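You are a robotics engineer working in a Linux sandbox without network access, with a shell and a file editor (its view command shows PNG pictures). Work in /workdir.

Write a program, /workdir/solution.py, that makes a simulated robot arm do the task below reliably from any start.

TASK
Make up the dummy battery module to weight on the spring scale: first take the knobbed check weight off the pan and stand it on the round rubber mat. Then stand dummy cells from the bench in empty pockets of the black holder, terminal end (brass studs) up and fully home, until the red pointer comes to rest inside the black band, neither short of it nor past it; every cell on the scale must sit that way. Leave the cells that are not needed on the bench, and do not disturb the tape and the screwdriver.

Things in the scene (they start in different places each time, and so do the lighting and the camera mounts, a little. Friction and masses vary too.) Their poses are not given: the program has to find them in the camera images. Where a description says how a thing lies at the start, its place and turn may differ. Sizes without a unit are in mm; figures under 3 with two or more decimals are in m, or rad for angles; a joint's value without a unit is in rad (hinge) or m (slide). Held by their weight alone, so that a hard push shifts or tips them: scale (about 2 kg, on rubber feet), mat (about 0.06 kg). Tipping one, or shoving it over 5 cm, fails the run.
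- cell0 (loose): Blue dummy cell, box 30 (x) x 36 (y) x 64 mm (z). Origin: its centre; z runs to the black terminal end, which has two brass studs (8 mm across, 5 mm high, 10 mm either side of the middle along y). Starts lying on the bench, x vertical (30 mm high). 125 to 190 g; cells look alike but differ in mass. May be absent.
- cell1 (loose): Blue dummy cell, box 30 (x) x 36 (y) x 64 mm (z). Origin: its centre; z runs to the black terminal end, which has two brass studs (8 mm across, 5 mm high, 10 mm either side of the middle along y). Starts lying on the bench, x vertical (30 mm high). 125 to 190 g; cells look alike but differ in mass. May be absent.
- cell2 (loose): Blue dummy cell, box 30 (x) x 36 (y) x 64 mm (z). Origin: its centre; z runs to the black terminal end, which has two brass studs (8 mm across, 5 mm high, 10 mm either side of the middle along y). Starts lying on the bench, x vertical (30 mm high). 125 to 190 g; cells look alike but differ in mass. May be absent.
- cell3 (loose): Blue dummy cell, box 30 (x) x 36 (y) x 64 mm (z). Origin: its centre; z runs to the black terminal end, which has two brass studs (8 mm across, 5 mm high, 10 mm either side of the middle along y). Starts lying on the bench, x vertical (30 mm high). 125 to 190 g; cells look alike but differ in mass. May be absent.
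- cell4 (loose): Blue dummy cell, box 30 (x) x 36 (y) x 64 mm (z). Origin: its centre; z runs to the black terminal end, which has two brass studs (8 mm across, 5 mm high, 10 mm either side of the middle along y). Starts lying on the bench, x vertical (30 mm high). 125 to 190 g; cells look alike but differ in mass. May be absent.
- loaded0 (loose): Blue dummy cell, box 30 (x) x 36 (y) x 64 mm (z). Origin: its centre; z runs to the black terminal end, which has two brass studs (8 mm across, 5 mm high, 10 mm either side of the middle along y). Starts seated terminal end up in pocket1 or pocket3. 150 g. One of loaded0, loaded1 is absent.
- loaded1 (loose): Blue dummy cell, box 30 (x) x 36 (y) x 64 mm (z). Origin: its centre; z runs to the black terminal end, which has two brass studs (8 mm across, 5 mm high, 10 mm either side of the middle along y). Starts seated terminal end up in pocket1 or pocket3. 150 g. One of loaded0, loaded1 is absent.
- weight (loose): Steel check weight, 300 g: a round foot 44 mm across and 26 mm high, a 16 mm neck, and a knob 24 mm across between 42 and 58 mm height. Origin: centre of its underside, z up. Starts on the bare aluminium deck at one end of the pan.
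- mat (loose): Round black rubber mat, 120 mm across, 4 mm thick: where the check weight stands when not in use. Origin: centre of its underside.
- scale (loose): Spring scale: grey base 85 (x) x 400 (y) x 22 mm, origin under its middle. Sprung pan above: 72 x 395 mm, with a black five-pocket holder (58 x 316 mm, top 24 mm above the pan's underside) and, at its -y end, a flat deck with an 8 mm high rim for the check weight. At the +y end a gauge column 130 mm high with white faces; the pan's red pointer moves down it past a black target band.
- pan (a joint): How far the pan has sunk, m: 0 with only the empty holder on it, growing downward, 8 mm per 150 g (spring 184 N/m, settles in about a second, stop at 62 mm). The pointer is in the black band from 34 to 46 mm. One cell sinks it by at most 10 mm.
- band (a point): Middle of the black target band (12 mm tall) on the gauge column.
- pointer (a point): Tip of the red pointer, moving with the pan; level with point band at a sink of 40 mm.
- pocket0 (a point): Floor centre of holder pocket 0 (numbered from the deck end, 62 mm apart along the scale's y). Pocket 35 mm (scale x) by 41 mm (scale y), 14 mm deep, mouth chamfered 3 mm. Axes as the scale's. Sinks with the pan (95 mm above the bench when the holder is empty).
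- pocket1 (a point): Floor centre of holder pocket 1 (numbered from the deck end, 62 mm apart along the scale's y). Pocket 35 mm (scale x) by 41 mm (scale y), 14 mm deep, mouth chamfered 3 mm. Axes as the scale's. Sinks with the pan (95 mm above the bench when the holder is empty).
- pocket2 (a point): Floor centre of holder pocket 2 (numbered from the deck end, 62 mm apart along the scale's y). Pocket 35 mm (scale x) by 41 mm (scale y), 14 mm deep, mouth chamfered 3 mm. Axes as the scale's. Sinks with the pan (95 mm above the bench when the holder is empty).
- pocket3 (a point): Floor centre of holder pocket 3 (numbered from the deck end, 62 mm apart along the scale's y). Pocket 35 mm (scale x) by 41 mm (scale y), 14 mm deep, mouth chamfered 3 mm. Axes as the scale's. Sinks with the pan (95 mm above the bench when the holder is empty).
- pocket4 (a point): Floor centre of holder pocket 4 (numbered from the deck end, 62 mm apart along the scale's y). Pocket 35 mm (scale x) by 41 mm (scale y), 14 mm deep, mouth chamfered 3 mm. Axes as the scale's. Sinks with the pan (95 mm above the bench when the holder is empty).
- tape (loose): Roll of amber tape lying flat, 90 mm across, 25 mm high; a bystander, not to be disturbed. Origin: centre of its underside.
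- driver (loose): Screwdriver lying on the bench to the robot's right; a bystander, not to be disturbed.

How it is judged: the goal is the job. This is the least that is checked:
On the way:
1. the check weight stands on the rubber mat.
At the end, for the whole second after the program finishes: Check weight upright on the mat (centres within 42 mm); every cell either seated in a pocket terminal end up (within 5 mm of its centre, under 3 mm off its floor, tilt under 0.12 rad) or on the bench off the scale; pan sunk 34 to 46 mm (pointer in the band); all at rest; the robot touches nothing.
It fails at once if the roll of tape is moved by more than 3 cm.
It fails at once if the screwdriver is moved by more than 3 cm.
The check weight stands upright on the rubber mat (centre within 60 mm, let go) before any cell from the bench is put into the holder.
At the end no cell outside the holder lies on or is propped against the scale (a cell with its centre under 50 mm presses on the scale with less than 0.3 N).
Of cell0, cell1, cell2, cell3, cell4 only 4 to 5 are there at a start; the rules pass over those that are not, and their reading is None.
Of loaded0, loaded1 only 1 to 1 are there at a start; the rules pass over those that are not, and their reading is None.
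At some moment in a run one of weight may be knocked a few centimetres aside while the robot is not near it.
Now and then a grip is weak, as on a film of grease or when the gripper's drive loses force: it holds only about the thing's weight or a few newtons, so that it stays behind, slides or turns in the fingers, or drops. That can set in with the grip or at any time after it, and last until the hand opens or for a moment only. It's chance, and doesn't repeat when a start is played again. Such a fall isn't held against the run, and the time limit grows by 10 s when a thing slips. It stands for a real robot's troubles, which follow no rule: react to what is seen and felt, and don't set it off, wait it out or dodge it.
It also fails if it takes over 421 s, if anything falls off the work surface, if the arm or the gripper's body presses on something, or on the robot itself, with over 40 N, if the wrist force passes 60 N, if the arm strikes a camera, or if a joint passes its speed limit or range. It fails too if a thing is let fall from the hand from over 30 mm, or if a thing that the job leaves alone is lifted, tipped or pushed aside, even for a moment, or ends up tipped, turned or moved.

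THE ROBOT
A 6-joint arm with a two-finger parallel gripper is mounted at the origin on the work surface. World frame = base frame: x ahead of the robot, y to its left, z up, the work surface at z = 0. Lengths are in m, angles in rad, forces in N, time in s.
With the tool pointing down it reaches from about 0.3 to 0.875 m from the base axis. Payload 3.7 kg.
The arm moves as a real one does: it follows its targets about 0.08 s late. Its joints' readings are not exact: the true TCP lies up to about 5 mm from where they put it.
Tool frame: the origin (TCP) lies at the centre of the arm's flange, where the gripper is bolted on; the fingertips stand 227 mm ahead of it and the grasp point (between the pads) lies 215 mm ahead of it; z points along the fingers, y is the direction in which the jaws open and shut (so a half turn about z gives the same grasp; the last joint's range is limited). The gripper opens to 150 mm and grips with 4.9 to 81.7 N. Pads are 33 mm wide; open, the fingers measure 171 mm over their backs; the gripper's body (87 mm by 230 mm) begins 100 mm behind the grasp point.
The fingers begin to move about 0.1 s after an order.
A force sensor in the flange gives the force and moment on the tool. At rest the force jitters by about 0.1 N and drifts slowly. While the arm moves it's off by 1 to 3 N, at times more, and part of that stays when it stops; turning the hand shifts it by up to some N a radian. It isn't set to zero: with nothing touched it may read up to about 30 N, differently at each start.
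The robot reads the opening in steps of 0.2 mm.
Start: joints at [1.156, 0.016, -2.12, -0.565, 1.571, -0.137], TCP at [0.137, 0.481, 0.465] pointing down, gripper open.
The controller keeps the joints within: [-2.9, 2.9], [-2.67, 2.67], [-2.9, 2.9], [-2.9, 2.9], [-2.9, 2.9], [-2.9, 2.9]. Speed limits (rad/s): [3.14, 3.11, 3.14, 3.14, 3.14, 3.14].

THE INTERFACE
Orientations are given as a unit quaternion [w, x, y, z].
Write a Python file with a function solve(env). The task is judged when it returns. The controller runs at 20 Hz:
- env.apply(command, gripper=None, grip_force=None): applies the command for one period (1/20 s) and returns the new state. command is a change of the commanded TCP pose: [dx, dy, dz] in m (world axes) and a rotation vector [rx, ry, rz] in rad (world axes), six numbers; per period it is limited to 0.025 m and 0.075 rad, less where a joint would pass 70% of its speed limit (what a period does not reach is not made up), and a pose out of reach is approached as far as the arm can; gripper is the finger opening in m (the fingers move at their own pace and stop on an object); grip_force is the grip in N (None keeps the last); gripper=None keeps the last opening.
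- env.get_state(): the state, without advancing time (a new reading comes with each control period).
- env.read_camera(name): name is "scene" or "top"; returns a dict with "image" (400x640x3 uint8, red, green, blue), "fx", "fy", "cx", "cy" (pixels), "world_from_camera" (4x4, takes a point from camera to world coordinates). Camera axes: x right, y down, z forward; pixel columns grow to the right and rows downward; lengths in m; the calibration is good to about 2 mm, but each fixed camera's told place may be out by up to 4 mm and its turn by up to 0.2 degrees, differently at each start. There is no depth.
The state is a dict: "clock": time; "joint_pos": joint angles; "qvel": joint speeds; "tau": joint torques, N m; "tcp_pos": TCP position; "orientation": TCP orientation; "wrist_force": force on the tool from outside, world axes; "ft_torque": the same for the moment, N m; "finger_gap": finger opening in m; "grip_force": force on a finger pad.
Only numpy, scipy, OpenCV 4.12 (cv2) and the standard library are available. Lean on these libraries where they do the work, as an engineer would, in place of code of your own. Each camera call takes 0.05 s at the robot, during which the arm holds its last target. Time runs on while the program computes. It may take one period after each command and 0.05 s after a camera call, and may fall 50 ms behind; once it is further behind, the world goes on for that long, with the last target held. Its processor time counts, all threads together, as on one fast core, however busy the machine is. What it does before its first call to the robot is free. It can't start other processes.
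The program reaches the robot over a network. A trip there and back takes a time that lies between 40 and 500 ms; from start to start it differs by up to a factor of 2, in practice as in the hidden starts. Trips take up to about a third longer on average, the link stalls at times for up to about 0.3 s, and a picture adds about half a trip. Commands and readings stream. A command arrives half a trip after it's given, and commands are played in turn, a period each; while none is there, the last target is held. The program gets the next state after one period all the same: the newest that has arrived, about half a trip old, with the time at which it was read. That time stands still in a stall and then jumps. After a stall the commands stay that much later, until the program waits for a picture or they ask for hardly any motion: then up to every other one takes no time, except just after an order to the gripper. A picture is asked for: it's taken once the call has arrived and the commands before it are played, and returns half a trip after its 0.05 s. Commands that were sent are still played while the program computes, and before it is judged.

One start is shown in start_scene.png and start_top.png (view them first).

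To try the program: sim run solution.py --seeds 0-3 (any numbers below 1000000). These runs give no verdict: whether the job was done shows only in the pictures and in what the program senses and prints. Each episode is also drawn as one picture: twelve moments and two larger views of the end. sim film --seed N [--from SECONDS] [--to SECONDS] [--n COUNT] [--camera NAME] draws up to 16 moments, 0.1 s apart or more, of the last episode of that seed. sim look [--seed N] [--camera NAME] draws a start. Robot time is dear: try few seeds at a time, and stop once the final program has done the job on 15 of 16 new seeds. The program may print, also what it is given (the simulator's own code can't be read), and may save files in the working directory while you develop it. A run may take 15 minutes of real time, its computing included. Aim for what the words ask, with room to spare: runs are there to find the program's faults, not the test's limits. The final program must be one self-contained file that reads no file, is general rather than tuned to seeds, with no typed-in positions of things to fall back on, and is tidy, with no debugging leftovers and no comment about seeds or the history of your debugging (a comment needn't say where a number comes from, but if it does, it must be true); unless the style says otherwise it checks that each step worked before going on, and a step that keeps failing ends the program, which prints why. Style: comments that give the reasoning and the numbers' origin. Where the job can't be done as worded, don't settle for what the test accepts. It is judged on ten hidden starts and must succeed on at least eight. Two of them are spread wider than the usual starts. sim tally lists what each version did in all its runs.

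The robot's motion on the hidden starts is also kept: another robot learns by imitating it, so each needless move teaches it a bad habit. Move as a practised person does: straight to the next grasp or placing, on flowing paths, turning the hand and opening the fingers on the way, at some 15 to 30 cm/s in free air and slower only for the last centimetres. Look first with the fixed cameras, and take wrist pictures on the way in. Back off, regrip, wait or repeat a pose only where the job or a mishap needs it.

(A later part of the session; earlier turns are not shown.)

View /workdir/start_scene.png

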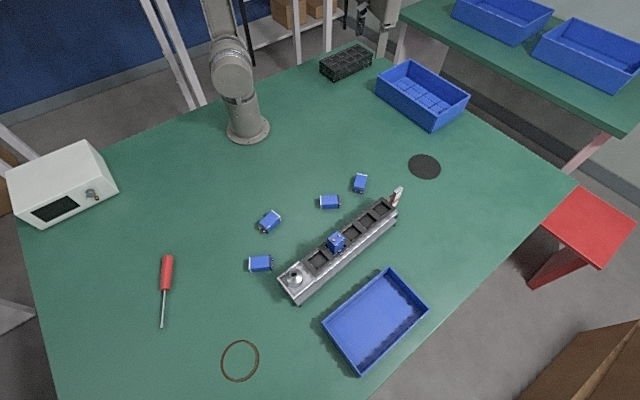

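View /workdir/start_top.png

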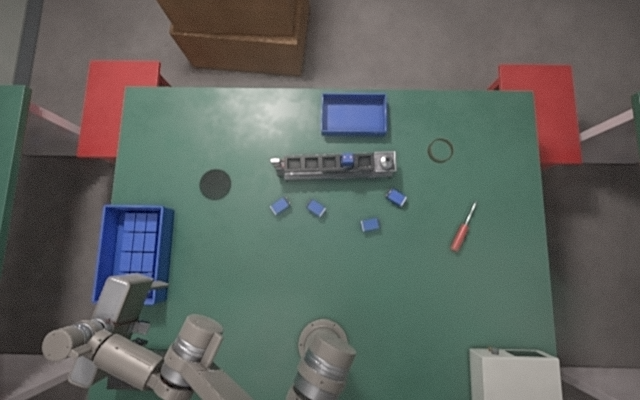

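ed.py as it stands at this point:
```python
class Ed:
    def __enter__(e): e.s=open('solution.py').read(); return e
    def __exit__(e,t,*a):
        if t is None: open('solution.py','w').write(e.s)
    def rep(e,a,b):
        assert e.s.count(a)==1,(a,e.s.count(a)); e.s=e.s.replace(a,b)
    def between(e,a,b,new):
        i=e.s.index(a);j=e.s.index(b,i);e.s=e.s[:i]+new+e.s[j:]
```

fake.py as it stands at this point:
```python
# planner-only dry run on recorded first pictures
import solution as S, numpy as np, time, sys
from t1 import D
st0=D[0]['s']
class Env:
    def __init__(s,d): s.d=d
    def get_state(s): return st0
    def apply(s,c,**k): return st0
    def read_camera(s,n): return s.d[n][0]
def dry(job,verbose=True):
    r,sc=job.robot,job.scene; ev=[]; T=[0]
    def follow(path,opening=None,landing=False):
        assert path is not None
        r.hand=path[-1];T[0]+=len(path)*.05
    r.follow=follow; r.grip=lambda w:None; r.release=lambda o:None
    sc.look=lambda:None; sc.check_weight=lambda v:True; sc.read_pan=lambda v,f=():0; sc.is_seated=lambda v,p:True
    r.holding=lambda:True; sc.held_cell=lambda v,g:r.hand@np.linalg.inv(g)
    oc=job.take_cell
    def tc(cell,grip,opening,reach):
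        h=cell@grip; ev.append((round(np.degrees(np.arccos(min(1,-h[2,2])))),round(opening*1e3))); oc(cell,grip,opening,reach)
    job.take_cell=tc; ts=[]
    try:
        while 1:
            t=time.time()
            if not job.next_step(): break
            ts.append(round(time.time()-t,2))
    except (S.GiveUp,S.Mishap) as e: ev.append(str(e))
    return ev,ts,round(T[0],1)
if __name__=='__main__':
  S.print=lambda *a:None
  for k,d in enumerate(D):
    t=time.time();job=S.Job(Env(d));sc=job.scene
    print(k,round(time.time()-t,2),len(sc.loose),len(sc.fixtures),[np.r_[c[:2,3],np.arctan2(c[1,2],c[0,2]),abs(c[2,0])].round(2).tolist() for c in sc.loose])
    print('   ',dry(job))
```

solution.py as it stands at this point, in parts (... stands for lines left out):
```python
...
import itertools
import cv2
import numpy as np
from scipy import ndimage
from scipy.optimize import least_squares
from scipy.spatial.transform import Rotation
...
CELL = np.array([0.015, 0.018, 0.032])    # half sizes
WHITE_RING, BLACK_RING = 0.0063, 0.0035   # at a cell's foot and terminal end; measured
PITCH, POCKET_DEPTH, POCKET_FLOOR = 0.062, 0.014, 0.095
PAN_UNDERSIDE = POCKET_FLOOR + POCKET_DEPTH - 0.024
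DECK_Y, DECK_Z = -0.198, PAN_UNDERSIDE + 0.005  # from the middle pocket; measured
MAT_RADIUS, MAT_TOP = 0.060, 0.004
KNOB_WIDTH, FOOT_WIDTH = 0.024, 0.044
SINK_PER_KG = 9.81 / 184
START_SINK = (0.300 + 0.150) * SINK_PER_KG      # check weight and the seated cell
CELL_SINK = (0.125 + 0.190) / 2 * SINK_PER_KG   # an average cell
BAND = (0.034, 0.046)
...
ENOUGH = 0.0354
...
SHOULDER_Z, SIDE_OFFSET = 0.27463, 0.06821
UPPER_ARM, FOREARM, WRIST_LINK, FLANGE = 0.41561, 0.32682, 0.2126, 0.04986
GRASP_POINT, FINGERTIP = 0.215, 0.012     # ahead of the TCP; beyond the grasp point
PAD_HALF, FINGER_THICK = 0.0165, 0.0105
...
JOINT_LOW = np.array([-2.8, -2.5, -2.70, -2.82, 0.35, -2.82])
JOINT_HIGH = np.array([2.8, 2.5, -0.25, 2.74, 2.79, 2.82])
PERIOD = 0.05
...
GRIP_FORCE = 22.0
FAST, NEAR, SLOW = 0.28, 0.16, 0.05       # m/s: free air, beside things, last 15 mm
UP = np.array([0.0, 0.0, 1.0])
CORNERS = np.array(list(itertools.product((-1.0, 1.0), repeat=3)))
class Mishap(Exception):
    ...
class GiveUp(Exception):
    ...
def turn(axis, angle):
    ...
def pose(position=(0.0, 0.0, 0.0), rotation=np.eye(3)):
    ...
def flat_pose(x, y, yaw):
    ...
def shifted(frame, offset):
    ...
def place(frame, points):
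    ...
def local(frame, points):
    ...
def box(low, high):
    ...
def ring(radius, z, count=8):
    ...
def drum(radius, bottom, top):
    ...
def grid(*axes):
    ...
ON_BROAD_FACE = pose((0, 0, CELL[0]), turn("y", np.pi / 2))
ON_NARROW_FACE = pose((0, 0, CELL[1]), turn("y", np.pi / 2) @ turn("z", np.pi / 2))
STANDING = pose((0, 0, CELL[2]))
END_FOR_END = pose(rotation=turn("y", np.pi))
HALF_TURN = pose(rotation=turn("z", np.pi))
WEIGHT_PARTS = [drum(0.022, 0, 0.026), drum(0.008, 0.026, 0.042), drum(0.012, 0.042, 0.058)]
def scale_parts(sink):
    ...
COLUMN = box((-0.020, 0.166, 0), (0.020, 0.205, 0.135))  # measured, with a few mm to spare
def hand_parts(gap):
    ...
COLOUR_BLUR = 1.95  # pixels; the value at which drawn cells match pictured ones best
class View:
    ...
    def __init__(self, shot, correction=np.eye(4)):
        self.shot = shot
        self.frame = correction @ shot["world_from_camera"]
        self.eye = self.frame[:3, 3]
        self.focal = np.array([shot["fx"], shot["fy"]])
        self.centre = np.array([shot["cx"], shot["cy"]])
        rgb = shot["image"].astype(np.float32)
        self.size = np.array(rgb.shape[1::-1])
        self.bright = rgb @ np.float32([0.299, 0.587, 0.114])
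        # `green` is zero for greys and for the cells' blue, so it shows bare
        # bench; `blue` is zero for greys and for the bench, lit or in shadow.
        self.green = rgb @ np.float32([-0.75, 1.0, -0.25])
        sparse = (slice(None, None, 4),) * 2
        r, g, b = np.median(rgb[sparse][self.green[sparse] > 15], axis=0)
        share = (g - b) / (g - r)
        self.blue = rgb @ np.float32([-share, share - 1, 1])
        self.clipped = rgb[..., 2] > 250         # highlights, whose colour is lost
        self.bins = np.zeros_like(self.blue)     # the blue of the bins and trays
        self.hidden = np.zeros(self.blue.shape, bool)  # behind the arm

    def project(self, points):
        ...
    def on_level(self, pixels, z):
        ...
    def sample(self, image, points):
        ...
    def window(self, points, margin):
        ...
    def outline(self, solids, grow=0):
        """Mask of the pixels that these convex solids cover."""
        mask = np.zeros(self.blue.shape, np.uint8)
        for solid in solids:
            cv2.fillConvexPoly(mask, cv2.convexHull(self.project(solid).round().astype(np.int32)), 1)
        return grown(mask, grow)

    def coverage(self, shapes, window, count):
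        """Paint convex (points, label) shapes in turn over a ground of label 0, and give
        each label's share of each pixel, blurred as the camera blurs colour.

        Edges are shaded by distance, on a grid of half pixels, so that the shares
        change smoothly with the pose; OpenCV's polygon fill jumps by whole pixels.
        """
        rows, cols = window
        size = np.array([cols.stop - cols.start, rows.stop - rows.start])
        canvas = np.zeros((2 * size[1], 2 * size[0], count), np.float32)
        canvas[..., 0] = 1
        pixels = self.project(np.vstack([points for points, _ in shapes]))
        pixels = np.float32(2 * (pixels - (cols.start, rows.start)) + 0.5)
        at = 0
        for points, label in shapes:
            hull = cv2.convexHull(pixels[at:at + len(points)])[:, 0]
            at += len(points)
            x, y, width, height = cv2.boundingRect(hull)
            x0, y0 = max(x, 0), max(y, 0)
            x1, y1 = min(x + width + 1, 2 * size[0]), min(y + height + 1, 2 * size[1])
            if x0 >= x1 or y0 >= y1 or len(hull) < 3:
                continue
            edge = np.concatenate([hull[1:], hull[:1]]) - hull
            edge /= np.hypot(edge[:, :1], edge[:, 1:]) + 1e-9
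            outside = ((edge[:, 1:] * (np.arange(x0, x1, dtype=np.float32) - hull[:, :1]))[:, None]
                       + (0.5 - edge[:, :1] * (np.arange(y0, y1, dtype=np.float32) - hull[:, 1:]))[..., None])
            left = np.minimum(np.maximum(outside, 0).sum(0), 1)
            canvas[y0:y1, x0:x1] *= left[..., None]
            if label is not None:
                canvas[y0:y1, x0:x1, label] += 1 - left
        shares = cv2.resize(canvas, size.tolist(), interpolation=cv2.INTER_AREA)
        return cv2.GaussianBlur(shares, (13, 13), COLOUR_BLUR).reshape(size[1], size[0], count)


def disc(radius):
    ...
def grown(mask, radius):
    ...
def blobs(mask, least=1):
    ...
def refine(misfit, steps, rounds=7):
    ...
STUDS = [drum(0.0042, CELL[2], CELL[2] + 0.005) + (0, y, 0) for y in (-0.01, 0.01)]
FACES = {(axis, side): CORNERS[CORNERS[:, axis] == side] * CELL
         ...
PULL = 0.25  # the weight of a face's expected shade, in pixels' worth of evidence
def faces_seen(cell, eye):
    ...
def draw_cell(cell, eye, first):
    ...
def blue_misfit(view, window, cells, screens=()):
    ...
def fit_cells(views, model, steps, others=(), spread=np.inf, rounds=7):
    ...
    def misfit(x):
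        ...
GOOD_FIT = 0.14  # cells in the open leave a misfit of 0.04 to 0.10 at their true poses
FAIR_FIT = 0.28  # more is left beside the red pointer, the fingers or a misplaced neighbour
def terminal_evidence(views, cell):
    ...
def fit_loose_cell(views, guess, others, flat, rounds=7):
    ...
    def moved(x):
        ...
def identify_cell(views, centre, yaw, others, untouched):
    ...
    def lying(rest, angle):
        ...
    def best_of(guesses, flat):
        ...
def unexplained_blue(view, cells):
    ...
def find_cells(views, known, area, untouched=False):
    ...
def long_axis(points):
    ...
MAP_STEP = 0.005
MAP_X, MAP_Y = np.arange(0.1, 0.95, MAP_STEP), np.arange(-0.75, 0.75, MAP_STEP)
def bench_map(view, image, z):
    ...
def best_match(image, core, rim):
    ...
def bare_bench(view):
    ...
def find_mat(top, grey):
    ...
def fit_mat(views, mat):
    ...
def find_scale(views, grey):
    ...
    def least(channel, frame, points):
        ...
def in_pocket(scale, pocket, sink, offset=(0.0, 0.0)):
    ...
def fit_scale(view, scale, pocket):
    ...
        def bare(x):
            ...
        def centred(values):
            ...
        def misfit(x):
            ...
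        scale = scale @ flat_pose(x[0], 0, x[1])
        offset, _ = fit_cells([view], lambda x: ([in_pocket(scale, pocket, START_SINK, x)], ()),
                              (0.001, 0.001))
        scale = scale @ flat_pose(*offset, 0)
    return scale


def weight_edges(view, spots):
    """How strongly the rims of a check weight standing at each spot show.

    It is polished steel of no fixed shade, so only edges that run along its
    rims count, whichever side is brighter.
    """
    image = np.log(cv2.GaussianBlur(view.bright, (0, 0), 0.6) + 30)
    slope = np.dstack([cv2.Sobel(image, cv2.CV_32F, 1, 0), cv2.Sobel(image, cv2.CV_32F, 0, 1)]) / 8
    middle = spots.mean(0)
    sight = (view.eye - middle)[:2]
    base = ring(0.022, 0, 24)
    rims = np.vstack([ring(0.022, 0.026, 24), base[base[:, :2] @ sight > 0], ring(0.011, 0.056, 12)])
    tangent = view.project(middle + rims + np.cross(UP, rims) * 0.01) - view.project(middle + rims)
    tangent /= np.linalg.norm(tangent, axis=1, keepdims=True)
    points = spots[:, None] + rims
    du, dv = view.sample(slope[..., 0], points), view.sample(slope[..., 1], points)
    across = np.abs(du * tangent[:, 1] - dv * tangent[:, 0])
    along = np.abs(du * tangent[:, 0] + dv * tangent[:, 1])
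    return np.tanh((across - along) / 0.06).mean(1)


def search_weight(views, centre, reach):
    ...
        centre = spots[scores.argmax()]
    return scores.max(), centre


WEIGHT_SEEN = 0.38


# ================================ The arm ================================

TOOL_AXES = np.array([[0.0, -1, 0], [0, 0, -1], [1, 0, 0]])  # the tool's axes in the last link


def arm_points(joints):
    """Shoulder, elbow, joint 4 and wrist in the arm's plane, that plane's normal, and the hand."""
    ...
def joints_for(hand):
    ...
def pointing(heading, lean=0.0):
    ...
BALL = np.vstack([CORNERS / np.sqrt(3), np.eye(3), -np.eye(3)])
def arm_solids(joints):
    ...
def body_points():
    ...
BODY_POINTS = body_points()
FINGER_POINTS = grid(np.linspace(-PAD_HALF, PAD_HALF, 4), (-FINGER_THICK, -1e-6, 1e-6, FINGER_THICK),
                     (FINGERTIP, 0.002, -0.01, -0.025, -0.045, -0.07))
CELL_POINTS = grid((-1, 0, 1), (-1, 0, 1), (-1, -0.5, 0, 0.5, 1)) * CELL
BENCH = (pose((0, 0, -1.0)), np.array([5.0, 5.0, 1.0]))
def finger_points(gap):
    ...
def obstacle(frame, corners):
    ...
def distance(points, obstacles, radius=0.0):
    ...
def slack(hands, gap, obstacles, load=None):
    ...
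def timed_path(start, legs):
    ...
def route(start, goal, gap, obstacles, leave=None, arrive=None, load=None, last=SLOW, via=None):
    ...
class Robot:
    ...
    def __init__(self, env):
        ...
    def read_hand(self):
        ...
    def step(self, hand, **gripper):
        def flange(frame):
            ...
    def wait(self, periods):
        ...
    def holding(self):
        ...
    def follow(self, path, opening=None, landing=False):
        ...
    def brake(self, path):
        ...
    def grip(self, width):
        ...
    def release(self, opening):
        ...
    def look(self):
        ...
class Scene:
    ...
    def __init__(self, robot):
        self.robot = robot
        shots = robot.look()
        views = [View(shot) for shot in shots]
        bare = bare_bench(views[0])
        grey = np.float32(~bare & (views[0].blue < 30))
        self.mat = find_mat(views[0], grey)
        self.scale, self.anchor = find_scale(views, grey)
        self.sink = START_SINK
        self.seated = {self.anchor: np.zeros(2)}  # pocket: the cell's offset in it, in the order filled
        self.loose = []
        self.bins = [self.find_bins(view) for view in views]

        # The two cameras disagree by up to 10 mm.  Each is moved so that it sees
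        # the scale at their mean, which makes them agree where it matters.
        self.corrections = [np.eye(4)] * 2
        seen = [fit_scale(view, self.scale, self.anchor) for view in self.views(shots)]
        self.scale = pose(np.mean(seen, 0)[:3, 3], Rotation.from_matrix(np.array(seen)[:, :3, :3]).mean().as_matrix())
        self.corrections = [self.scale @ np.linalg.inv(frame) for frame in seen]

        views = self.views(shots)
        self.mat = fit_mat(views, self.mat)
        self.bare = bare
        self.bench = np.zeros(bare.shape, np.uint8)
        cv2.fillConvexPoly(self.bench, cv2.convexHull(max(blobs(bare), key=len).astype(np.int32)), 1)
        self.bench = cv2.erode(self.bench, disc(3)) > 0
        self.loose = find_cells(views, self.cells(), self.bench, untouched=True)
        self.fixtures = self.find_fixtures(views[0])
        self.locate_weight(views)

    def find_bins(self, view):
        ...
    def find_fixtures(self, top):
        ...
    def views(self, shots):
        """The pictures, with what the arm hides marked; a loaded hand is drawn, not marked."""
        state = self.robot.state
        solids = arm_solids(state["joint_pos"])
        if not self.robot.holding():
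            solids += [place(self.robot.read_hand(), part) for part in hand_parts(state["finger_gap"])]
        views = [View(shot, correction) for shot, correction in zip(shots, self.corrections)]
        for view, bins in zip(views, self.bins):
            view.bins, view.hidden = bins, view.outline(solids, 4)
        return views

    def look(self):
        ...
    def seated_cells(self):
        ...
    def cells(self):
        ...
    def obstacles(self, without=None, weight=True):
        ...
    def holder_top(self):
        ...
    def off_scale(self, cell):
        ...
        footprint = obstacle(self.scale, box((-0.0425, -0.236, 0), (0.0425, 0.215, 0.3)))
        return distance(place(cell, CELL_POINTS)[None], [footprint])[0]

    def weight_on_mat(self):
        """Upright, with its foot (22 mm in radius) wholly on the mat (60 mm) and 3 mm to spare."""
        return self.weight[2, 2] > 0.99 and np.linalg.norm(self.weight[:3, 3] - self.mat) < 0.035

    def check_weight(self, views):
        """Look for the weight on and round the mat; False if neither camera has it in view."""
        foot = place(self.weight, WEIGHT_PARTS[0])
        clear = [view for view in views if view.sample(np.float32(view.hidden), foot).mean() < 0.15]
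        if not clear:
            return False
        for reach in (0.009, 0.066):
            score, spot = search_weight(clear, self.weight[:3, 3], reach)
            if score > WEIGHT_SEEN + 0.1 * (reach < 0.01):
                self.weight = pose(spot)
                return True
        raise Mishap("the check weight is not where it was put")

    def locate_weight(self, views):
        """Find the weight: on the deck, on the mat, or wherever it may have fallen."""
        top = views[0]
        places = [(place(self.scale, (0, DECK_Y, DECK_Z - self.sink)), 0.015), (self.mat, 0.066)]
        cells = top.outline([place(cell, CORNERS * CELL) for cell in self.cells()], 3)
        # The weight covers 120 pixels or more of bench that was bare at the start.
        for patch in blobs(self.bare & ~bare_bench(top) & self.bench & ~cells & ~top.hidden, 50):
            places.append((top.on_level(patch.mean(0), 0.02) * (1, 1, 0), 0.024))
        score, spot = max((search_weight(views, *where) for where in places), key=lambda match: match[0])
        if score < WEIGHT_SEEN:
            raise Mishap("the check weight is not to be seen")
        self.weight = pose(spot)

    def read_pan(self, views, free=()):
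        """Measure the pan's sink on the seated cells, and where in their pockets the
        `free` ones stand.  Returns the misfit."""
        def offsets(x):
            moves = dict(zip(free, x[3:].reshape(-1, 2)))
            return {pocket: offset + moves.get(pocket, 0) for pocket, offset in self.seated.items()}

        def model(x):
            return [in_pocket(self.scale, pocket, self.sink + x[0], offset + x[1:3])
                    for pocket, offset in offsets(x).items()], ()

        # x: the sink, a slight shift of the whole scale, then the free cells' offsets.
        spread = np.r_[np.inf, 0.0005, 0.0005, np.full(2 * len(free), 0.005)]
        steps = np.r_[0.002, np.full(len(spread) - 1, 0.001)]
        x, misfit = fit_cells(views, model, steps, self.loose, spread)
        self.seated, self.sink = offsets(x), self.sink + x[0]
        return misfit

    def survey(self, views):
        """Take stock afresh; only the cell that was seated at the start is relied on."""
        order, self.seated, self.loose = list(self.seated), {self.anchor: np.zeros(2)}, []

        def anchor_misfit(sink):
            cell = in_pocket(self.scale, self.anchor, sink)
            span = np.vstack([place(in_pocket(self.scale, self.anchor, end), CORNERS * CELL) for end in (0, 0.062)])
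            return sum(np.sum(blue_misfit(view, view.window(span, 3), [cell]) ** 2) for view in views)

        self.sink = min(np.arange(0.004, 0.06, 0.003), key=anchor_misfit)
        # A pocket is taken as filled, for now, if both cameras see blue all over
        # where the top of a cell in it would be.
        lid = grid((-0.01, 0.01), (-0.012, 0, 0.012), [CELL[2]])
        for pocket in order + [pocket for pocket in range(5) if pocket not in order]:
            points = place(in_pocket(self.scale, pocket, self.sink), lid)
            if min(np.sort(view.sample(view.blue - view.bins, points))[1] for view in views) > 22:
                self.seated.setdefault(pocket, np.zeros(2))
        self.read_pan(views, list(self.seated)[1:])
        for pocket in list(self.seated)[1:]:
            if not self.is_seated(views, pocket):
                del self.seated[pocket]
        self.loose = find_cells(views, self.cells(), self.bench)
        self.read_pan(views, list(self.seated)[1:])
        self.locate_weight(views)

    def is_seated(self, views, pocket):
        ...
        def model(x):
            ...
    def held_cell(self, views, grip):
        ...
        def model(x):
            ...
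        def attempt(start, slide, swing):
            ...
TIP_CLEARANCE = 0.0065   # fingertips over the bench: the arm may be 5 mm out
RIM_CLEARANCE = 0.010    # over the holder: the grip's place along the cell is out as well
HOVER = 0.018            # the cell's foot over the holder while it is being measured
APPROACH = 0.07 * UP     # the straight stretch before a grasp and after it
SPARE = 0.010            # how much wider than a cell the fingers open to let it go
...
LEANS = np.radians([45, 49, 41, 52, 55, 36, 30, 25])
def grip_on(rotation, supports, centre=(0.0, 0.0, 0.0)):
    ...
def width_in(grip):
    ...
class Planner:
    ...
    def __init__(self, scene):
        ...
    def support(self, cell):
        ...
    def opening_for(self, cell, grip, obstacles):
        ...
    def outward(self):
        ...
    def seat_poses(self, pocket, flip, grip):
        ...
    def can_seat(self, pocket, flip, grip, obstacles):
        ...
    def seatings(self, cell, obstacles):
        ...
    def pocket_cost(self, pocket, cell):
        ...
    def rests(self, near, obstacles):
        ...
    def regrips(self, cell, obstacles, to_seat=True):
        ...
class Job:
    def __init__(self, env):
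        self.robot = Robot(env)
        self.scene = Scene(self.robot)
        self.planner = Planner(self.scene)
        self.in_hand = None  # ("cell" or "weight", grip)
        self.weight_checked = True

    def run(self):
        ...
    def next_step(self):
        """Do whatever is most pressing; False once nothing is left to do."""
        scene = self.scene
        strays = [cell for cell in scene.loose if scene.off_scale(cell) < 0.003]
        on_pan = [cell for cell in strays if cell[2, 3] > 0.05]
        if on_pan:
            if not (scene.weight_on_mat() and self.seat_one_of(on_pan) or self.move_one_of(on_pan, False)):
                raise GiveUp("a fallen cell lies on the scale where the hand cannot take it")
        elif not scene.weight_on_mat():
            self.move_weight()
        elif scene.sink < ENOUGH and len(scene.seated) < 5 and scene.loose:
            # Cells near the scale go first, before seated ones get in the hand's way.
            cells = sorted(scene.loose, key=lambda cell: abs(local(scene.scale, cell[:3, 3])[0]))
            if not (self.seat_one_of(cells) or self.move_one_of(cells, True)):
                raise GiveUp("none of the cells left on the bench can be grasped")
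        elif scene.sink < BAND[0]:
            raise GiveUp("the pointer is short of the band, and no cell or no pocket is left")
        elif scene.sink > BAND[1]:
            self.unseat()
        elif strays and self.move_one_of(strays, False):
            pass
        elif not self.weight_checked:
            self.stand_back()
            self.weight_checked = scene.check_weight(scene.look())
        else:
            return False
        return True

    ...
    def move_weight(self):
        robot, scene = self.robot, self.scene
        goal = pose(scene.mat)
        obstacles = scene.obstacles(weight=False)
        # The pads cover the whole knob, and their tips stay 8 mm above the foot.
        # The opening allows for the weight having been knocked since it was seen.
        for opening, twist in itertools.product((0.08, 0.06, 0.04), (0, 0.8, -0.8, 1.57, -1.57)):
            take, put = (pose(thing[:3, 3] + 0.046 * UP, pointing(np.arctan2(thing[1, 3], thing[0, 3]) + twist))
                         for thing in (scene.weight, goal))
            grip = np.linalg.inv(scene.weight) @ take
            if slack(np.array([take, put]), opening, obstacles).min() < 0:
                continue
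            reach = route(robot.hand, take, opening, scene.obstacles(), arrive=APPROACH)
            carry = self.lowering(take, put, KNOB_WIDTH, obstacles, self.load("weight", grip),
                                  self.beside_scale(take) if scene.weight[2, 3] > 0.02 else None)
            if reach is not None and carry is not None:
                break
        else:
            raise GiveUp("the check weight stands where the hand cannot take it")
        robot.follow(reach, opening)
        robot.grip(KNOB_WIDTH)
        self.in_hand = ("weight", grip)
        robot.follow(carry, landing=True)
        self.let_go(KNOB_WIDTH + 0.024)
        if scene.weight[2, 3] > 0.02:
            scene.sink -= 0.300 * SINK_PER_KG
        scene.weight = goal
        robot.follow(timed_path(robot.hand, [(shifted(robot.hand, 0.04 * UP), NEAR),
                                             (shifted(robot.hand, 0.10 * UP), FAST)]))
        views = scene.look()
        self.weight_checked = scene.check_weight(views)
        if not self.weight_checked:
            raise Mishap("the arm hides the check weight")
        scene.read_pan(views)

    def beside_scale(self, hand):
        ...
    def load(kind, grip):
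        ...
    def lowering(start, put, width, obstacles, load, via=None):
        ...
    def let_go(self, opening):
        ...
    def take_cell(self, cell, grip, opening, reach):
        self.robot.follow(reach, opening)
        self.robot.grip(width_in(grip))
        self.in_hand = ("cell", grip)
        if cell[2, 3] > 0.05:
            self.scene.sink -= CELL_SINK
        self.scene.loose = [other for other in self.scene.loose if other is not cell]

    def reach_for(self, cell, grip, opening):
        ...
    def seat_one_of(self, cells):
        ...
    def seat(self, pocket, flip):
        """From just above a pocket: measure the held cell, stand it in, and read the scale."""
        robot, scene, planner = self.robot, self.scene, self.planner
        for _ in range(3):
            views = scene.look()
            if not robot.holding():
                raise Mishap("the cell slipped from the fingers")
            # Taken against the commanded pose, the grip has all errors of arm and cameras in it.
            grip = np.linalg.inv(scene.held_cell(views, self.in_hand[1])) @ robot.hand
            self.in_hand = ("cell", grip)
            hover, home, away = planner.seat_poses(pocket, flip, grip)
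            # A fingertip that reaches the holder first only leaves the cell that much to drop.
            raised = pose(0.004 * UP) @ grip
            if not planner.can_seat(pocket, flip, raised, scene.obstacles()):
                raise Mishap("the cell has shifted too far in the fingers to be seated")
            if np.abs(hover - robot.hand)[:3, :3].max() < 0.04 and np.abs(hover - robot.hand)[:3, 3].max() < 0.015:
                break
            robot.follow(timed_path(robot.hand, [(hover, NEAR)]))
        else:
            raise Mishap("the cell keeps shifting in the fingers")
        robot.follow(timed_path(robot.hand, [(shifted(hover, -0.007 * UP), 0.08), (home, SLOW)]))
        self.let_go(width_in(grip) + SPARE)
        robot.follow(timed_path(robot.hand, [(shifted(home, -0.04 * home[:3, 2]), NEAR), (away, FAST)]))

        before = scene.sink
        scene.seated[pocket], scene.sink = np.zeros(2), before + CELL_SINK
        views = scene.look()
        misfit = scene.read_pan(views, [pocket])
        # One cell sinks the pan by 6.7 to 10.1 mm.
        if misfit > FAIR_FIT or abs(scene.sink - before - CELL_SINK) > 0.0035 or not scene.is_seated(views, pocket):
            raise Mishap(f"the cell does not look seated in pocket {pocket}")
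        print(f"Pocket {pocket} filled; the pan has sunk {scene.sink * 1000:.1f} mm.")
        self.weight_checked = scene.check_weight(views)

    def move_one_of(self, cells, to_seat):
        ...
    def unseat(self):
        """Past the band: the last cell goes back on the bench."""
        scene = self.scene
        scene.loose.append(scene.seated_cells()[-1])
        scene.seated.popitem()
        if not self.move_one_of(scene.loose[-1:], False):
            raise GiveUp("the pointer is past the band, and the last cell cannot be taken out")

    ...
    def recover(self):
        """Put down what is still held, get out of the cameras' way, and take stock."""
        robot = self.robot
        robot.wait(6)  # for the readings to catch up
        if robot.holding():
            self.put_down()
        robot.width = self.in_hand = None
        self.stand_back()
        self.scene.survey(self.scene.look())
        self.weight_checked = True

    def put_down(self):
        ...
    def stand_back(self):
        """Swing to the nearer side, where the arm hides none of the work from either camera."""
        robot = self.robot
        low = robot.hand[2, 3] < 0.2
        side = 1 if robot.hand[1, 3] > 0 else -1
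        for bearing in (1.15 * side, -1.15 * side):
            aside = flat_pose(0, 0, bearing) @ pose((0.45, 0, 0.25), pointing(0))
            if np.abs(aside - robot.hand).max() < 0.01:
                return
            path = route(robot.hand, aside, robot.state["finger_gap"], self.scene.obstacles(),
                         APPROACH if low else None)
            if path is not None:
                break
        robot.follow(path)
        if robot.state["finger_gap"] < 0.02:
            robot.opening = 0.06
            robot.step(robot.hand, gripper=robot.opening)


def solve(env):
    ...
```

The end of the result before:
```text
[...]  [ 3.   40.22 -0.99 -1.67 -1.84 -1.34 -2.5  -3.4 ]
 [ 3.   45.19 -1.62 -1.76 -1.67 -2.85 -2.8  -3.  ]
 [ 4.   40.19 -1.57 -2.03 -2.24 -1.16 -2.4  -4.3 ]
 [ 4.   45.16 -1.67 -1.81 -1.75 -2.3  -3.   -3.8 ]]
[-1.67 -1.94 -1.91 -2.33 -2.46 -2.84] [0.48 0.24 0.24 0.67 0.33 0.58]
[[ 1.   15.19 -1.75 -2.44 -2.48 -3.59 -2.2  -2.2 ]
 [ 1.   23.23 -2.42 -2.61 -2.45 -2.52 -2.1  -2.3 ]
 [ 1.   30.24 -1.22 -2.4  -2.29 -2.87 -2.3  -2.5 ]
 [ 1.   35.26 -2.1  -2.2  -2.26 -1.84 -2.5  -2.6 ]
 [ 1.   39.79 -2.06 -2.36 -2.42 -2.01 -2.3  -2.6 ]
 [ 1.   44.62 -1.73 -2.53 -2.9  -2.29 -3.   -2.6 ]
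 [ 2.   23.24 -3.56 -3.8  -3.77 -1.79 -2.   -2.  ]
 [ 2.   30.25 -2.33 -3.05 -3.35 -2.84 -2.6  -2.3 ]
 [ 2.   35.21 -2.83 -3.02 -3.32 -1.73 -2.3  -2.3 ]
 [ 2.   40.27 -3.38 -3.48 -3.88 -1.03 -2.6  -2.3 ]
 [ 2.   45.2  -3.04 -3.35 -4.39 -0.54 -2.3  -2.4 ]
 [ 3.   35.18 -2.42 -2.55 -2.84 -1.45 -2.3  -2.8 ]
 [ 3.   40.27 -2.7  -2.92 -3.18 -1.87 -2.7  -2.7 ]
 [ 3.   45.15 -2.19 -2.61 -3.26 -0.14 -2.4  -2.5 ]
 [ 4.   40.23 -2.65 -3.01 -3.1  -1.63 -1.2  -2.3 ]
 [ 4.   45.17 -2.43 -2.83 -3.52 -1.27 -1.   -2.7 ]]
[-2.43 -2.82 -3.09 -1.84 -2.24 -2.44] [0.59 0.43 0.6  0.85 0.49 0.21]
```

```bash
cd /workdir; python3 - <<'E'
from ed import Ed
with Ed() as e:
    e.between("def weight_edges(","# ================================ The arm",'''def shading(view):
    """Brightness on a log scale, so that an edge counts the same in light and in shadow."""
    return np.log(cv2.GaussianBlur(view.bright, (0, 0), 0.6) + 30)


def weight_edges(view, image, spots):
    """How strongly the rims of a check weight standing at each spot show in `image`, up to 1.

    It is polished steel of no fixed shade, so edges count if they run along its
    rims, whichever side is brighter, and no one edge can count for much.
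    """
    middle = spots.mean(0)
    base = ring(0.022, 0, 12)
    rims = np.vstack([ring(0.022, 0.026, 32), base[base @ (view.eye - middle) > 0], ring(0.011, 0.056)])
    tangent = view.project(middle + rims + np.cross(UP, rims) * 0.01) - view.project(middle + rims)
    tangent /= np.linalg.norm(tangent, axis=1, keepdims=True)
    du, dv = (view.sample(cv2.Sobel(image, cv2.CV_32F, *order, scale=1 / 8), spots[:, None] + rims)
              for order in ((1, 0), (0, 1)))
    across = np.abs(du * tangent[:, 1] - dv * tangent[:, 0])
    along = np.abs(du * tangent[:, 0] + dv * tangent[:, 1])
    return np.tanh((across - along) / 0.15).mean(1)


def search_weight(views, centre, reach, on_deck=False):
    """(score, place) of the best match for a standing check weight near `centre`.

    Off the deck, the first picture is taken away, and the mat's rim with it.
    On the deck, steel on aluminium shows faintly, so the contrast is raised.
    """
    images = [2.5 * shading(view) if on_deck else shading(view) - view.first for view in views]
    for span, step in ((reach, 0.003), (0.003, 0.001)):
        spots = centre + grid(*[np.arange(-span, span + step / 2, step)] * 2, [0])
        scores = np.mean([weight_edges(view, image, spots) for view, image in zip(views, images)], 0)
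        centre = spots[scores.argmax()]
    return scores.max(), centre


WEIGHT_SEEN = 0.40  # in both views, the weight scores over 0.5 and its surroundings under 0.3


''')
    e.rep("        self.hidden = np.zeros(self.blue.shape, bool)  # behind the arm\n","        self.hidden = np.zeros(self.blue.shape, bool)  # behind the arm\n        self.first = None                        # this camera's shading at the start\n")
    e.rep("        self.bins = [self.find_bins(view) for view in views]\n","        self.bins = [self.find_bins(view) for view in views]\n        self.first = [shading(view) for view in views]\n")
    e.rep("""        for view, bins in zip(views, self.bins):
            view.bins, view.hidden = bins, view.outline(solids, 4)""","""        for view, bins, first in zip(views, self.bins, self.first):
            view.bins, view.first, view.hidden = bins, first, view.outline(solids, 4)""")
    e.rep("    def coverage(self",'''    def shows(self, points):
        """Whether the arm leaves (nearly all of) these points in view."""
        return self.sample(np.float32(self.hidden), points).mean() < 0.15

    def coverage(self''')
    e.between("    def check_weight(","    def read_pan(",'''    def check_weight(self, views):
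        """Look for the weight where it was left.  False if the arm hides too much to tell."""
        clear = [view for view in views if view.shows(place(self.weight, WEIGHT_PARTS[0]))]
        # One camera can confirm that it has stayed; finding it elsewhere takes both.
        for reach in (0.006, 0.072)[:len(clear)]:
            score, spot = search_weight(clear, self.weight[:3, 3], reach, self.weight[2, 3] > 0.02)
            if score > WEIGHT_SEEN:
                self.weight = pose(spot)
                return True
        if len(clear) == 2:
            raise Mishap("the check weight is not where it was left")
        return False

    def locate_weight(self, views):
        """Find the weight: on the deck, on the mat, or wherever it may have fallen."""
        top = views[0]
        places = [(self.mat, 0.072)]
        cells = top.outline([place(cell, CORNERS * CELL) for cell in self.cells()], 3)
        # The weight covers 120 pixels or more of bench that was bare at the start.
        for patch in blobs(self.bare & ~bare_bench(top) & self.bench & ~cells & ~top.hidden, 50):
            places.append((top.on_level(patch.mean(0), 0.02) * (1, 1, 0), 0.024))
        score, spot = max((search_weight(views, *where) for where in places), key=lambda match: match[0])
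        if score < WEIGHT_SEEN and self.weight_on_pan():
            # The deck's rim leaves it some 12 mm of play each way.
            score, spot = search_weight(views, place(self.scale, (0, DECK_Y, DECK_Z - self.sink)), 0.012, True)
        if score < WEIGHT_SEEN:
            raise Mishap("the check weight is not to be seen standing anywhere")
        self.weight = pose(spot)

    def weight_on_pan(self):
        """Whether the pan has sunk further than its cells explain; the weight adds 16 mm."""
        return self.sink > CELL_SINK * sum(cell[2, 3] > 0.05 for cell in self.cells()) + 0.008

    def stayed_behind(self, views, kind, where):
        """Whether a thing that slipped from the fingers is still `where` it was gripped."""
        self.read_pan(views)
        if kind == "weight":
            return (where[2, 3] > 0.02) == self.weight_on_pan() and self.check_weight(views)
        clear = [view for view in views if view.shows(place(where, CELL_POINTS))]
        if not clear or where[2, 3] > 0.04:
            return False
        misfit, cell = fit_loose_cell(clear, where, self.cells(), True)
        if misfit > GOOD_FIT or np.linalg.norm(cell[:3, 3] - where[:3, 3]) > 0.015:
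            return False
        self.loose.append(cell)
        return True

''')
    e.rep('''    def read_pan(self, views, free=()):
        """Measure the pan's sink on the seated cells, and where in their pockets the
        `free` ones stand.  Returns the misfit."""''','''    def read_pan(self, views, free=(), bumped=False):
        """Measure the pan's sink on the seated cells, and where in their pockets the
        `free` ones stand.  Returns the misfit.

        Against a pan pressed to known heights, the reading is good to about 0.5 mm.
        That relies on the scale having stayed put, unless it may have been `bumped`.
        """''')
    e.rep("""        # x: the sink, a slight shift of the whole scale, then the free cells' offsets.
        spread = np.r_[np.inf, 0.0005, 0.0005,""","""        # x: the sink, a shift of the whole scale, then the free cells' offsets.
        shift = 0.01 if bumped else 0.00015
        spread = np.r_[np.inf, shift, shift,""")
    e.rep("        self.seated, self.sink = offsets(x), self.sink + x[0]\n","""        self.seated, self.sink = offsets(x), self.sink + x[0]
        if bumped and np.hypot(*x[1:3]) > 0.0015:  # less than that is noise
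            self.scale = self.scale @ flat_pose(*x[1:3], 0)
""")
    e.rep("""        self.read_pan(views, list(self.seated)[1:])
        self.locate_weight(views)""","""        for bumped in (True, False):
            self.read_pan(views, list(self.seated)[1:], bumped)
        self.locate_weight(views)""")
    e.rep("""        self.in_hand = None  # ("cell" or "weight", grip)
""","""        self.in_hand = None     # ("cell" or "weight", the hand's pose in its frame)
        self.taken_from = None  # the pose at which that thing was gripped
        self.enough = ENOUGH
""")
    e.rep("""        self.in_hand = ("weight", grip)""","""        self.in_hand, self.taken_from = ("weight", grip), scene.weight""")
    e.rep("""        self.in_hand = ("cell", grip)
        if cell""","""        self.in_hand, self.taken_from = ("cell", grip), cell
        if cell""")
    e.rep("scene.sink < ENOUGH and","scene.sink < self.enough and")
    e.rep("elif scene.sink > BAND[1]:","elif scene.sink > BAND[1] - 0.0004:")
    e.rep('''        """Past the band: the last cell goes back on the bench."""
        scene = self.scene
''','''        """At or past the band's far edge: the last cell goes back on the bench.

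        That raises the pan by 10.1 mm at most, which leaves it inside the band.
        """
        scene = self.scene
        self.enough = BAND[0] + 0.0005
''')
    e.rep("""            self.put_down()
        robot.width = self.in_hand = None
        self.stand_back()
""","""            self.put_down()
        lost, self.in_hand, robot.width = self.in_hand, None, None
        # A load that never left its place can be seen from here, which saves the trip aside.
        if lost and self.scene.stayed_behind(self.scene.look(), lost[0], self.taken_from):
            return
        self.stand_back()
""")
    e.rep("""        if robot.state["finger_gap"] < 0.02:
            robot.opening = 0.06
            robot.step(robot.hand, gripper=robot.opening)
""","")
    e.rep("robot.wait(6)  # for the readings to catch up","robot.wait(6)  # for the fingers' reading to catch up")
E
cat > drop_tail.py <<'E'

# Test only: open the fingers for an instant at a random point of some carries.
import random
_fo=Robot.follow; _left=[DROPS]
def follow(self,path,opening=None,landing=False):
    wt=self.width is not None and self.width<0.027
    if path is not None and self.width is not None and len(path)>35 and _left[0] and wt==WEIGHT and random.random()<.8:
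        _left[0]-=1
        ok=[i for i in range(8,len(path))]
        k=random.choice(ok) if wt else int(len(path)*random.uniform(.3,1.))-1
        n=[0];ap=self.env.apply
        def apply(c,**g):
            n[0]+=1
            if n[0]==k: g=dict(gripper=self.width+.004);print('DROP',k,len(path),np.round(self.hand[:3,3],3),round(self.state['clock'],1))
            if n[0]==k+5: g=dict(gripper=0.);self.env.apply=ap
            return ap(c,**g)
        self.env.apply=apply
    return _fo(self,path,opening,landing)
Robot.follow=follow
_wrap(Scene,'survey',lambda s,o,*a:(list(s.seated),[np.r_[c[:3,3],c[2,:3]].round(2).tolist() for c in s.loose],s.weight[:3,3].round(3))) 
E
cat > drop.sh <<'E'
(cat solution.py devtail.py; echo "DROPS=$2;WEIGHT=$3"; cat drop_tail.py) > drop.py; sim run drop.py --seeds $1 | grep -v "check_weight\|read_pan\|drawn"
E
OMP_NUM_THREADS=1 python3 fake.py | grep "^  " | head -3; sh drop.sh 6-8 2 False
```

```text
    ([(45, 60), (45, 60), (45, 60), (45, 60)], [0.01, 0.03, 0.03, 0.03, 0.03], 41.7)
    ([(45, 60), (45, 60), (45, 60), (45, 60)], [0.01, 0.03, 0.03, 0.02, 0.02], 40.6)
    ([(45, 60), (45, 54), (45, 60), (15, 60), (45, 60)], [0.01, 0.05, 0.05, 0.05, 0.13, 0.03], 44.3)
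seed 6: ran (87.01 s, 6.57 s of it while the program computed)
  peaks (forces smoothed over 0.04 s; joint_speed as a share of its limit): {'wrist_N': 6.57, 'joint_speed': 0.48}
  printed:
    Traceback (most recent call last):
      File "/workdir/drop.py", line 1588, in solve
        try: _solve(r)
             ~~~~~~^^^
      File "/workdir/drop.py", line 1569, in solve
        job.run()
        ~~~~~~~^^
      File "/workdir/drop.py", line 1317, in run
        if not self.next_step():
               ~~~~~~~~~~~~~~^^
      File "/workdir/drop.py", line 1340, in next_step
        if not (self.seat_one_of(cells) or self.move_one_of(cells, True)):
                ~~~~~~~~~~~~~~~~^^^^^^^
      File "/workdir/drop.py", line 1446, in seat_one_of
        self.seat(pocket, flip)
        ~~~~~~~~~^^^^^^^^^^^^^^
      File "/workdir/drop.py", line 1458, in seat
        grip = np.linalg.inv(scene.held_cell(views, self.in_hand[1])) @ robot.hand
                             ~~~~~~~~~~~~~~~^^^^^^^^^^^^^^^^^^^^^^^^
      File "/workdir/drop.py", line 1602, in g
        out=f(self,*a,**k); print('    ',name,show(self,out,*a)); return out
      File "/workdir/drop.py", line 1153, in held_cell
        best = min((attempt(np.r_[0, 0, 0, -drop * hand[2, 0], 0, -drop * hand[2, 2], swing], 0.02, 1.0)
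      File "/workdir/drop.py", line 1153, in <genexpr>
        best = min((attempt(np.r_[0, 0, 0, -drop * hand[2, 0], 0, -drop * hand[2, 2], swing], 0.02, 1.0)
                    ~~~~~~~^^^^^^^^^^^^^^^^^^^^^^^^^^^^^^^^^^^^^^^^^^^^^^^^^^^^^^^^^^^^^^^^^^^^^^^^^^^^^
      File "/workdir/drop.py", line 1148, in attempt
        x, misfit = fit_cells(views, lambda x: model(start + x), steps, self.cells(), spread, rounds=9)
                    ~~~~~~~~~^^^^^^^^^^^^^^^^^^^^^^^^^^^^^^^^^^^^^^^^^^^^^^^^^^^^^^^^^^^^^^^^^^^^^^^^^^
      File "/workdir/drop.py", line 1597, in fit_cells
        x,m=_fc(*a,**k); _last.append((x,m)); return x,m
            ~~~^^^^^^^^
      File "/workdir/drop.py", line 338, in fit_cells
        corners = np.vstack([place(cell, CORNERS * CELL) for cell in model(np.zeros(len(steps)))[0]])
                                                                     ~~~~~^^^^^^^^^^^^^^^^^^^^^^
      File "/workdir/drop.py", line 1148, in <lambda>
        x, misfit = fit_cells(views, lambda x: model(start + x), steps, self.cells(), spread, rounds=9)
                                                     ~~~~~~^~~
    ValueError: operands could not be broadcast together with shapes (7,) (6,) 
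    DROP 26 61 [0.515 0.22  0.127] 17.0
    Mishap: the load slipped from the fingers.
         survey ([3], [[0.55, 0.25, 0.02, 0.0, 1.0, -0.0], [0.54, -0.12, 0.02, -1.0, 0.0, 0.0], [0.51, 0.02, 0.02, 1.0, 0.0, -0.0], [0.44, 0.11, 0.02, -1.0, 0.0, 0.0]], array([0.516, 0.45 , 0.004]))
    DROP 44 58 [ 0.574 -0.012  0.172] 29.6
    Mishap: the cell slipped from the fingers.
         survey ([3], [[0.55, 0.25, 0.02, 0.0, 1.0, -0.0], [0.54, -0.06, 0.02, -0.0, 1.0, 0.0], [0.54, -0.12, 0.02, 1.0, 0.0, -0.0], [0.51, 0.02, 0.02, 1.0, 0.0, -0.0], [0.16, 0.59, 0.03, -0.0, 0.0, -1.0], [0.2, 0.54, 0.11, 0.64, 0.41, 0.65], [0.15, 0.59, 0.08, -0.76, 0.65, -0.01], [0.2, 0.66, 0.02, 1.0, 0.0, -0.0]], array([0.516, 0.451, 0.004]))
    Moving a cell to a clearer place on the bench.
         held_cell (52.6, 1, [2.9, 2.0, -0.1, -3.1, 3.2, 4.0], np.float64(0.112), 'corr', [2.4, -1.9, -1.5])
         is_seated (np.True_, [-0.0, -0.2, -0.1, -12.2, -2.6], np.float64(0.075))
    Pocket 0 filled; the pan has sunk 16.3 mm.
    Moving a cell to a clearer place on the bench.
    Mishap: the load slipped from the fingers.
         is_seated (np.True_, [0.1, -0.0, -0.2, -10.9, 0.8], np.float64(0.075))
         survey ([3, 0], [[0.55, 0.25, 0.02, 0.0, 1.0, -0.0], [0.54, -0.06, 0.02, -0.0, 1.0, 0.0], [0.51, 0.02, 0.02, 1.0, 0.0, -0.0], [0.16, 0.59, 0.03, -0.0, 0.0, -1.0], [0.17, 0.55, 0.09, -0.36, 0.84, 0.39], [0.18, 0.61, 0.11, 0.75, 0.53, -0.38], [0.15, 0.62, 0.06, 0.41, -0.55, 0.73]], array([0.516, 0.451, 0.004]))
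    Moving a cell to a clearer place on the bench.
    runs/r009_34375.pkl
seed 7: ran (67.53 s, 9.46 s of it while the program computed)
  peaks (forces smoothed over 0.04 s; joint_speed as a share of its limit): {'wrist_N': 6.34, 'joint_speed': 0.48}
  printed:
    DROP 27 56 [ 0.505 -0.244  0.128] 19.2
    Mishap: the load slipped from the fingers.
         survey ([1], [[0.54, -0.22, 0.15, -0.22, 0.85, -0.47], [0.5, 0.1, 0.02, 1.0, 0.0, -0.0], [0.49, 0.24, 0.02, 1.0, 0.0, -0.0], [0.48, -0.04, 0.02, 1.0, 0.0, -0.0], [0.47, -0.21, 0.02, -1.0, 0.0, 0.0], [0.17, 0.54, 0.2, -0.2, -0.73, -0.65], [0.18, 0.55, 0.08, 0.26, -0.38, -0.89], [0.21, 0.61, 0.08, -0.0, 0.83, -0.55]], array([0.44 , 0.386, 0.004]))
    Moving a cell to a clearer place on the bench.
    Mishap: the fingers closed to 1 mm, not 30 mm.
         survey ([1], [[0.54, -0.22, 0.15, -0.22, 0.86, -0.46], [0.5, 0.1, 0.02, 1.0, 0.0, -0.0], [0.49, 0.24, 0.02, 1.0, 0.0, -0.0], [0.48, -0.04, 0.02, 1.0, 0.0, -0.0], [0.47, -0.21, 0.02, -1.0, 0.0, 0.0], [0.16, 0.61, 0.07, -0.16, -0.77, -0.62], [0.19, 0.48, 0.2, -0.77, -0.08, 0.63], [0.16, 0.66, 0.03, -0.0, 0.0, -1.0]], array([0.44 , 0.386, 0.004]))
    Moving a cell to a clearer place on the bench.
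    Mishap: the fingers closed to 1 mm, not 30 mm.
         survey ([1], [[0.54, -0.22, 0.15, -0.23, 0.86, -0.46], [0.5, 0.1, 0.02, 1.0, 0.0, -0.0], [0.49, 0.24, 0.02, 1.0, 0.0, -0.0], [0.48, -0.04, 0.02, 1.0, 0.0, -0.0], [0.47, -0.21, 0.01, -1.0, 0.0, 0.0], [0.19, 0.51, 0.26, -0.02, -0.42, -0.91], [0.17, 0.5, 0.2, -0.44, 0.01, -0.9], [0.21, 0.6, 0.03, -0.0, 0.0, -1.0]], array([0.44 , 0.386, 0.004]))
    Moving a cell to a clearer place on the bench.
    Mishap: the fingers closed to 1 mm, not 30 mm.
         survey ([1], [[0.54, -0.22, 0.15, 0.24, 0.85, 0.47], [0.5, 0.1, 0.02, 1.0, 0.0, -0.0], [0.49, 0.24, 0.02, 1.0, 0.0, -0.0], [0.48, -0.04, 0.02, 1.0, 0.0, -0.0], [0.47, -0.21, 0.02, -1.0, 0.0, 0.0], [0.19, 0.51, 0.25, 0.01, -0.43, -0.9], [0.18, 0.49, 0.2, 0.19, 0.27, 0.95], [0.21, 0.54, 0.21, 0.6, 0.51, 0.62]], array([0.44 , 0.386, 0.004]))
    Moving a cell to a clearer place on the bench.
    Mishap: the fingers closed to 1 mm, not 30 mm.
    Stopped: five tries in a row failed, the last because the fingers closed to 1 mm, not 30 mm.
    runs/r008_30408.pkl
seed 8: ran (55.29 s, 5.81 s of it while the program computed)
  peaks (forces smoothed over 0.04 s; joint_speed as a share of its limit): {'wrist_N': 7.4, 'joint_speed': 0.48}
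  printed:
    Traceback (most recent call last):
      File "/workdir/drop.py", line 1588, in solve
        try: _solve(r)
             ~~~~~~^^^
      File "/workdir/drop.py", line 1569, in solve
        job.run()
        ~~~~~~~^^
      File "/workdir/drop.py", line 1317, in run
        if not self.next_step():
               ~~~~~~~~~~~~~~^^
      File "/workdir/drop.py", line 1340, in next_step
        if not (self.seat_one_of(cells) or self.move_one_of(cells, True)):
                ~~~~~~~~~~~~~~~~^^^^^^^
      File "/workdir/drop.py", line 1446, in seat_one_of
        self.seat(pocket, flip)
        ~~~~~~~~~^^^^^^^^^^^^^^
      File "/workdir/drop.py", line 1458, in seat
        grip = np.linalg.inv(scene.held_cell(views, self.in_hand[1])) @ robot.hand
                             ~~~~~~~~~~~~~~~^^^^^^^^^^^^^^^^^^^^^^^^
      File "/workdir/drop.py", line 1602, in g
        out=f(self,*a,**k); print('    ',name,show(self,out,*a)); return out
      File "/workdir/drop.py", line 1153, in held_cell
        best = min((attempt(np.r_[0, 0, 0, -drop * hand[2, 0], 0, -drop * hand[2, 2], swing], 0.02, 1.0)
      File "/workdir/drop.py", line 1153, in <genexpr>
        best = min((attempt(np.r_[0, 0, 0, -drop * hand[2, 0], 0, -drop * hand[2, 2], swing], 0.02, 1.0)
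                    ~~~~~~~^^^^^^^^^^^^^^^^^^^^^^^^^^^^^^^^^^^^^^^^^^^^^^^^^^^^^^^^^^^^^^^^^^^^^^^^^^^^^
      File "/workdir/drop.py", line 1148, in attempt
        x, misfit = fit_cells(views, lambda x: model(start + x), steps, self.cells(), spread, rounds=9)
                    ~~~~~~~~~^^^^^^^^^^^^^^^^^^^^^^^^^^^^^^^^^^^^^^^^^^^^^^^^^^^^^^^^^^^^^^^^^^^^^^^^^^
      File "/workdir/drop.py", line 1597, in fit_cells
        x,m=_fc(*a,**k); _last.append((x,m)); return x,m
            ~~~^^^^^^^^
      File "/workdir/drop.py", line 338, in fit_cells
        corners = np.vstack([place(cell, CORNERS * CELL) for cell in model(np.zeros(len(steps)))[0]])
                                                                     ~~~~~^^^^^^^^^^^^^^^^^^^^^^
      File "/workdir/drop.py", line 1148, in <lambda>
        x, misfit = fit_cells(views, lambda x: model(start + x), steps, self.cells(), spread, rounds=9)
                                                     ~~~~~~^~~
    ValueError: operands could not be broadcast together with shapes (7,) (6,) 
    DROP 24 59 [0.48  0.081 0.121] 19.0
    Mishap: the load slipped from the fingers.
         survey ([1], [[0.54, 0.01, 0.14, 0.07, -0.03, -1.0], [0.48, 0.08, 0.02, 1.0, 0.0, -0.0], [0.47, -0.28, 0.02, 1.0, 0.0, -0.0], [0.42, -0.04, 0.02, 1.0, 0.0, -0.0], [0.42, -0.21, 0.02, -1.0, 0.0, 0.0], [0.18, 0.56, 0.05, -0.69, 0.63, 0.35], [0.17, 0.63, 0.07, 0.99, -0.16, 0.02], [0.21, 0.65, 0.03, -0.0, 0.0, -1.0]], array([0.546, 0.356, 0.004]))
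    DROP 40 59 [ 0.536 -0.107  0.187] 34.7
    Mishap: the cell slipped from the fingers.
         survey ([1], [[0.55, 0.01, 0.12, -0.13, -0.06, -0.99], [0.51, -0.18, 0.02, -0.0, 1.0, 0.0], [0.48, 0.08, 0.02, 1.0, 0.0, -0.0], [0.47, -0.28, 0.02, 1.0, 0.0, -0.0], [0.42, -0.21, 0.01, -1.0, 0.0, 0.0], [0.18, 0.56, 0.05, -0.63, 0.69, 0.35], [0.16, 0.63, 0.05, 0.04, 0.35, 0.93], [0.2, 0.67, 0.03, -0.0, 0.0, -1.0]], array([0.562, 0.38 , 0.004]))
    runs/r007_33774.pkl
3 run
```

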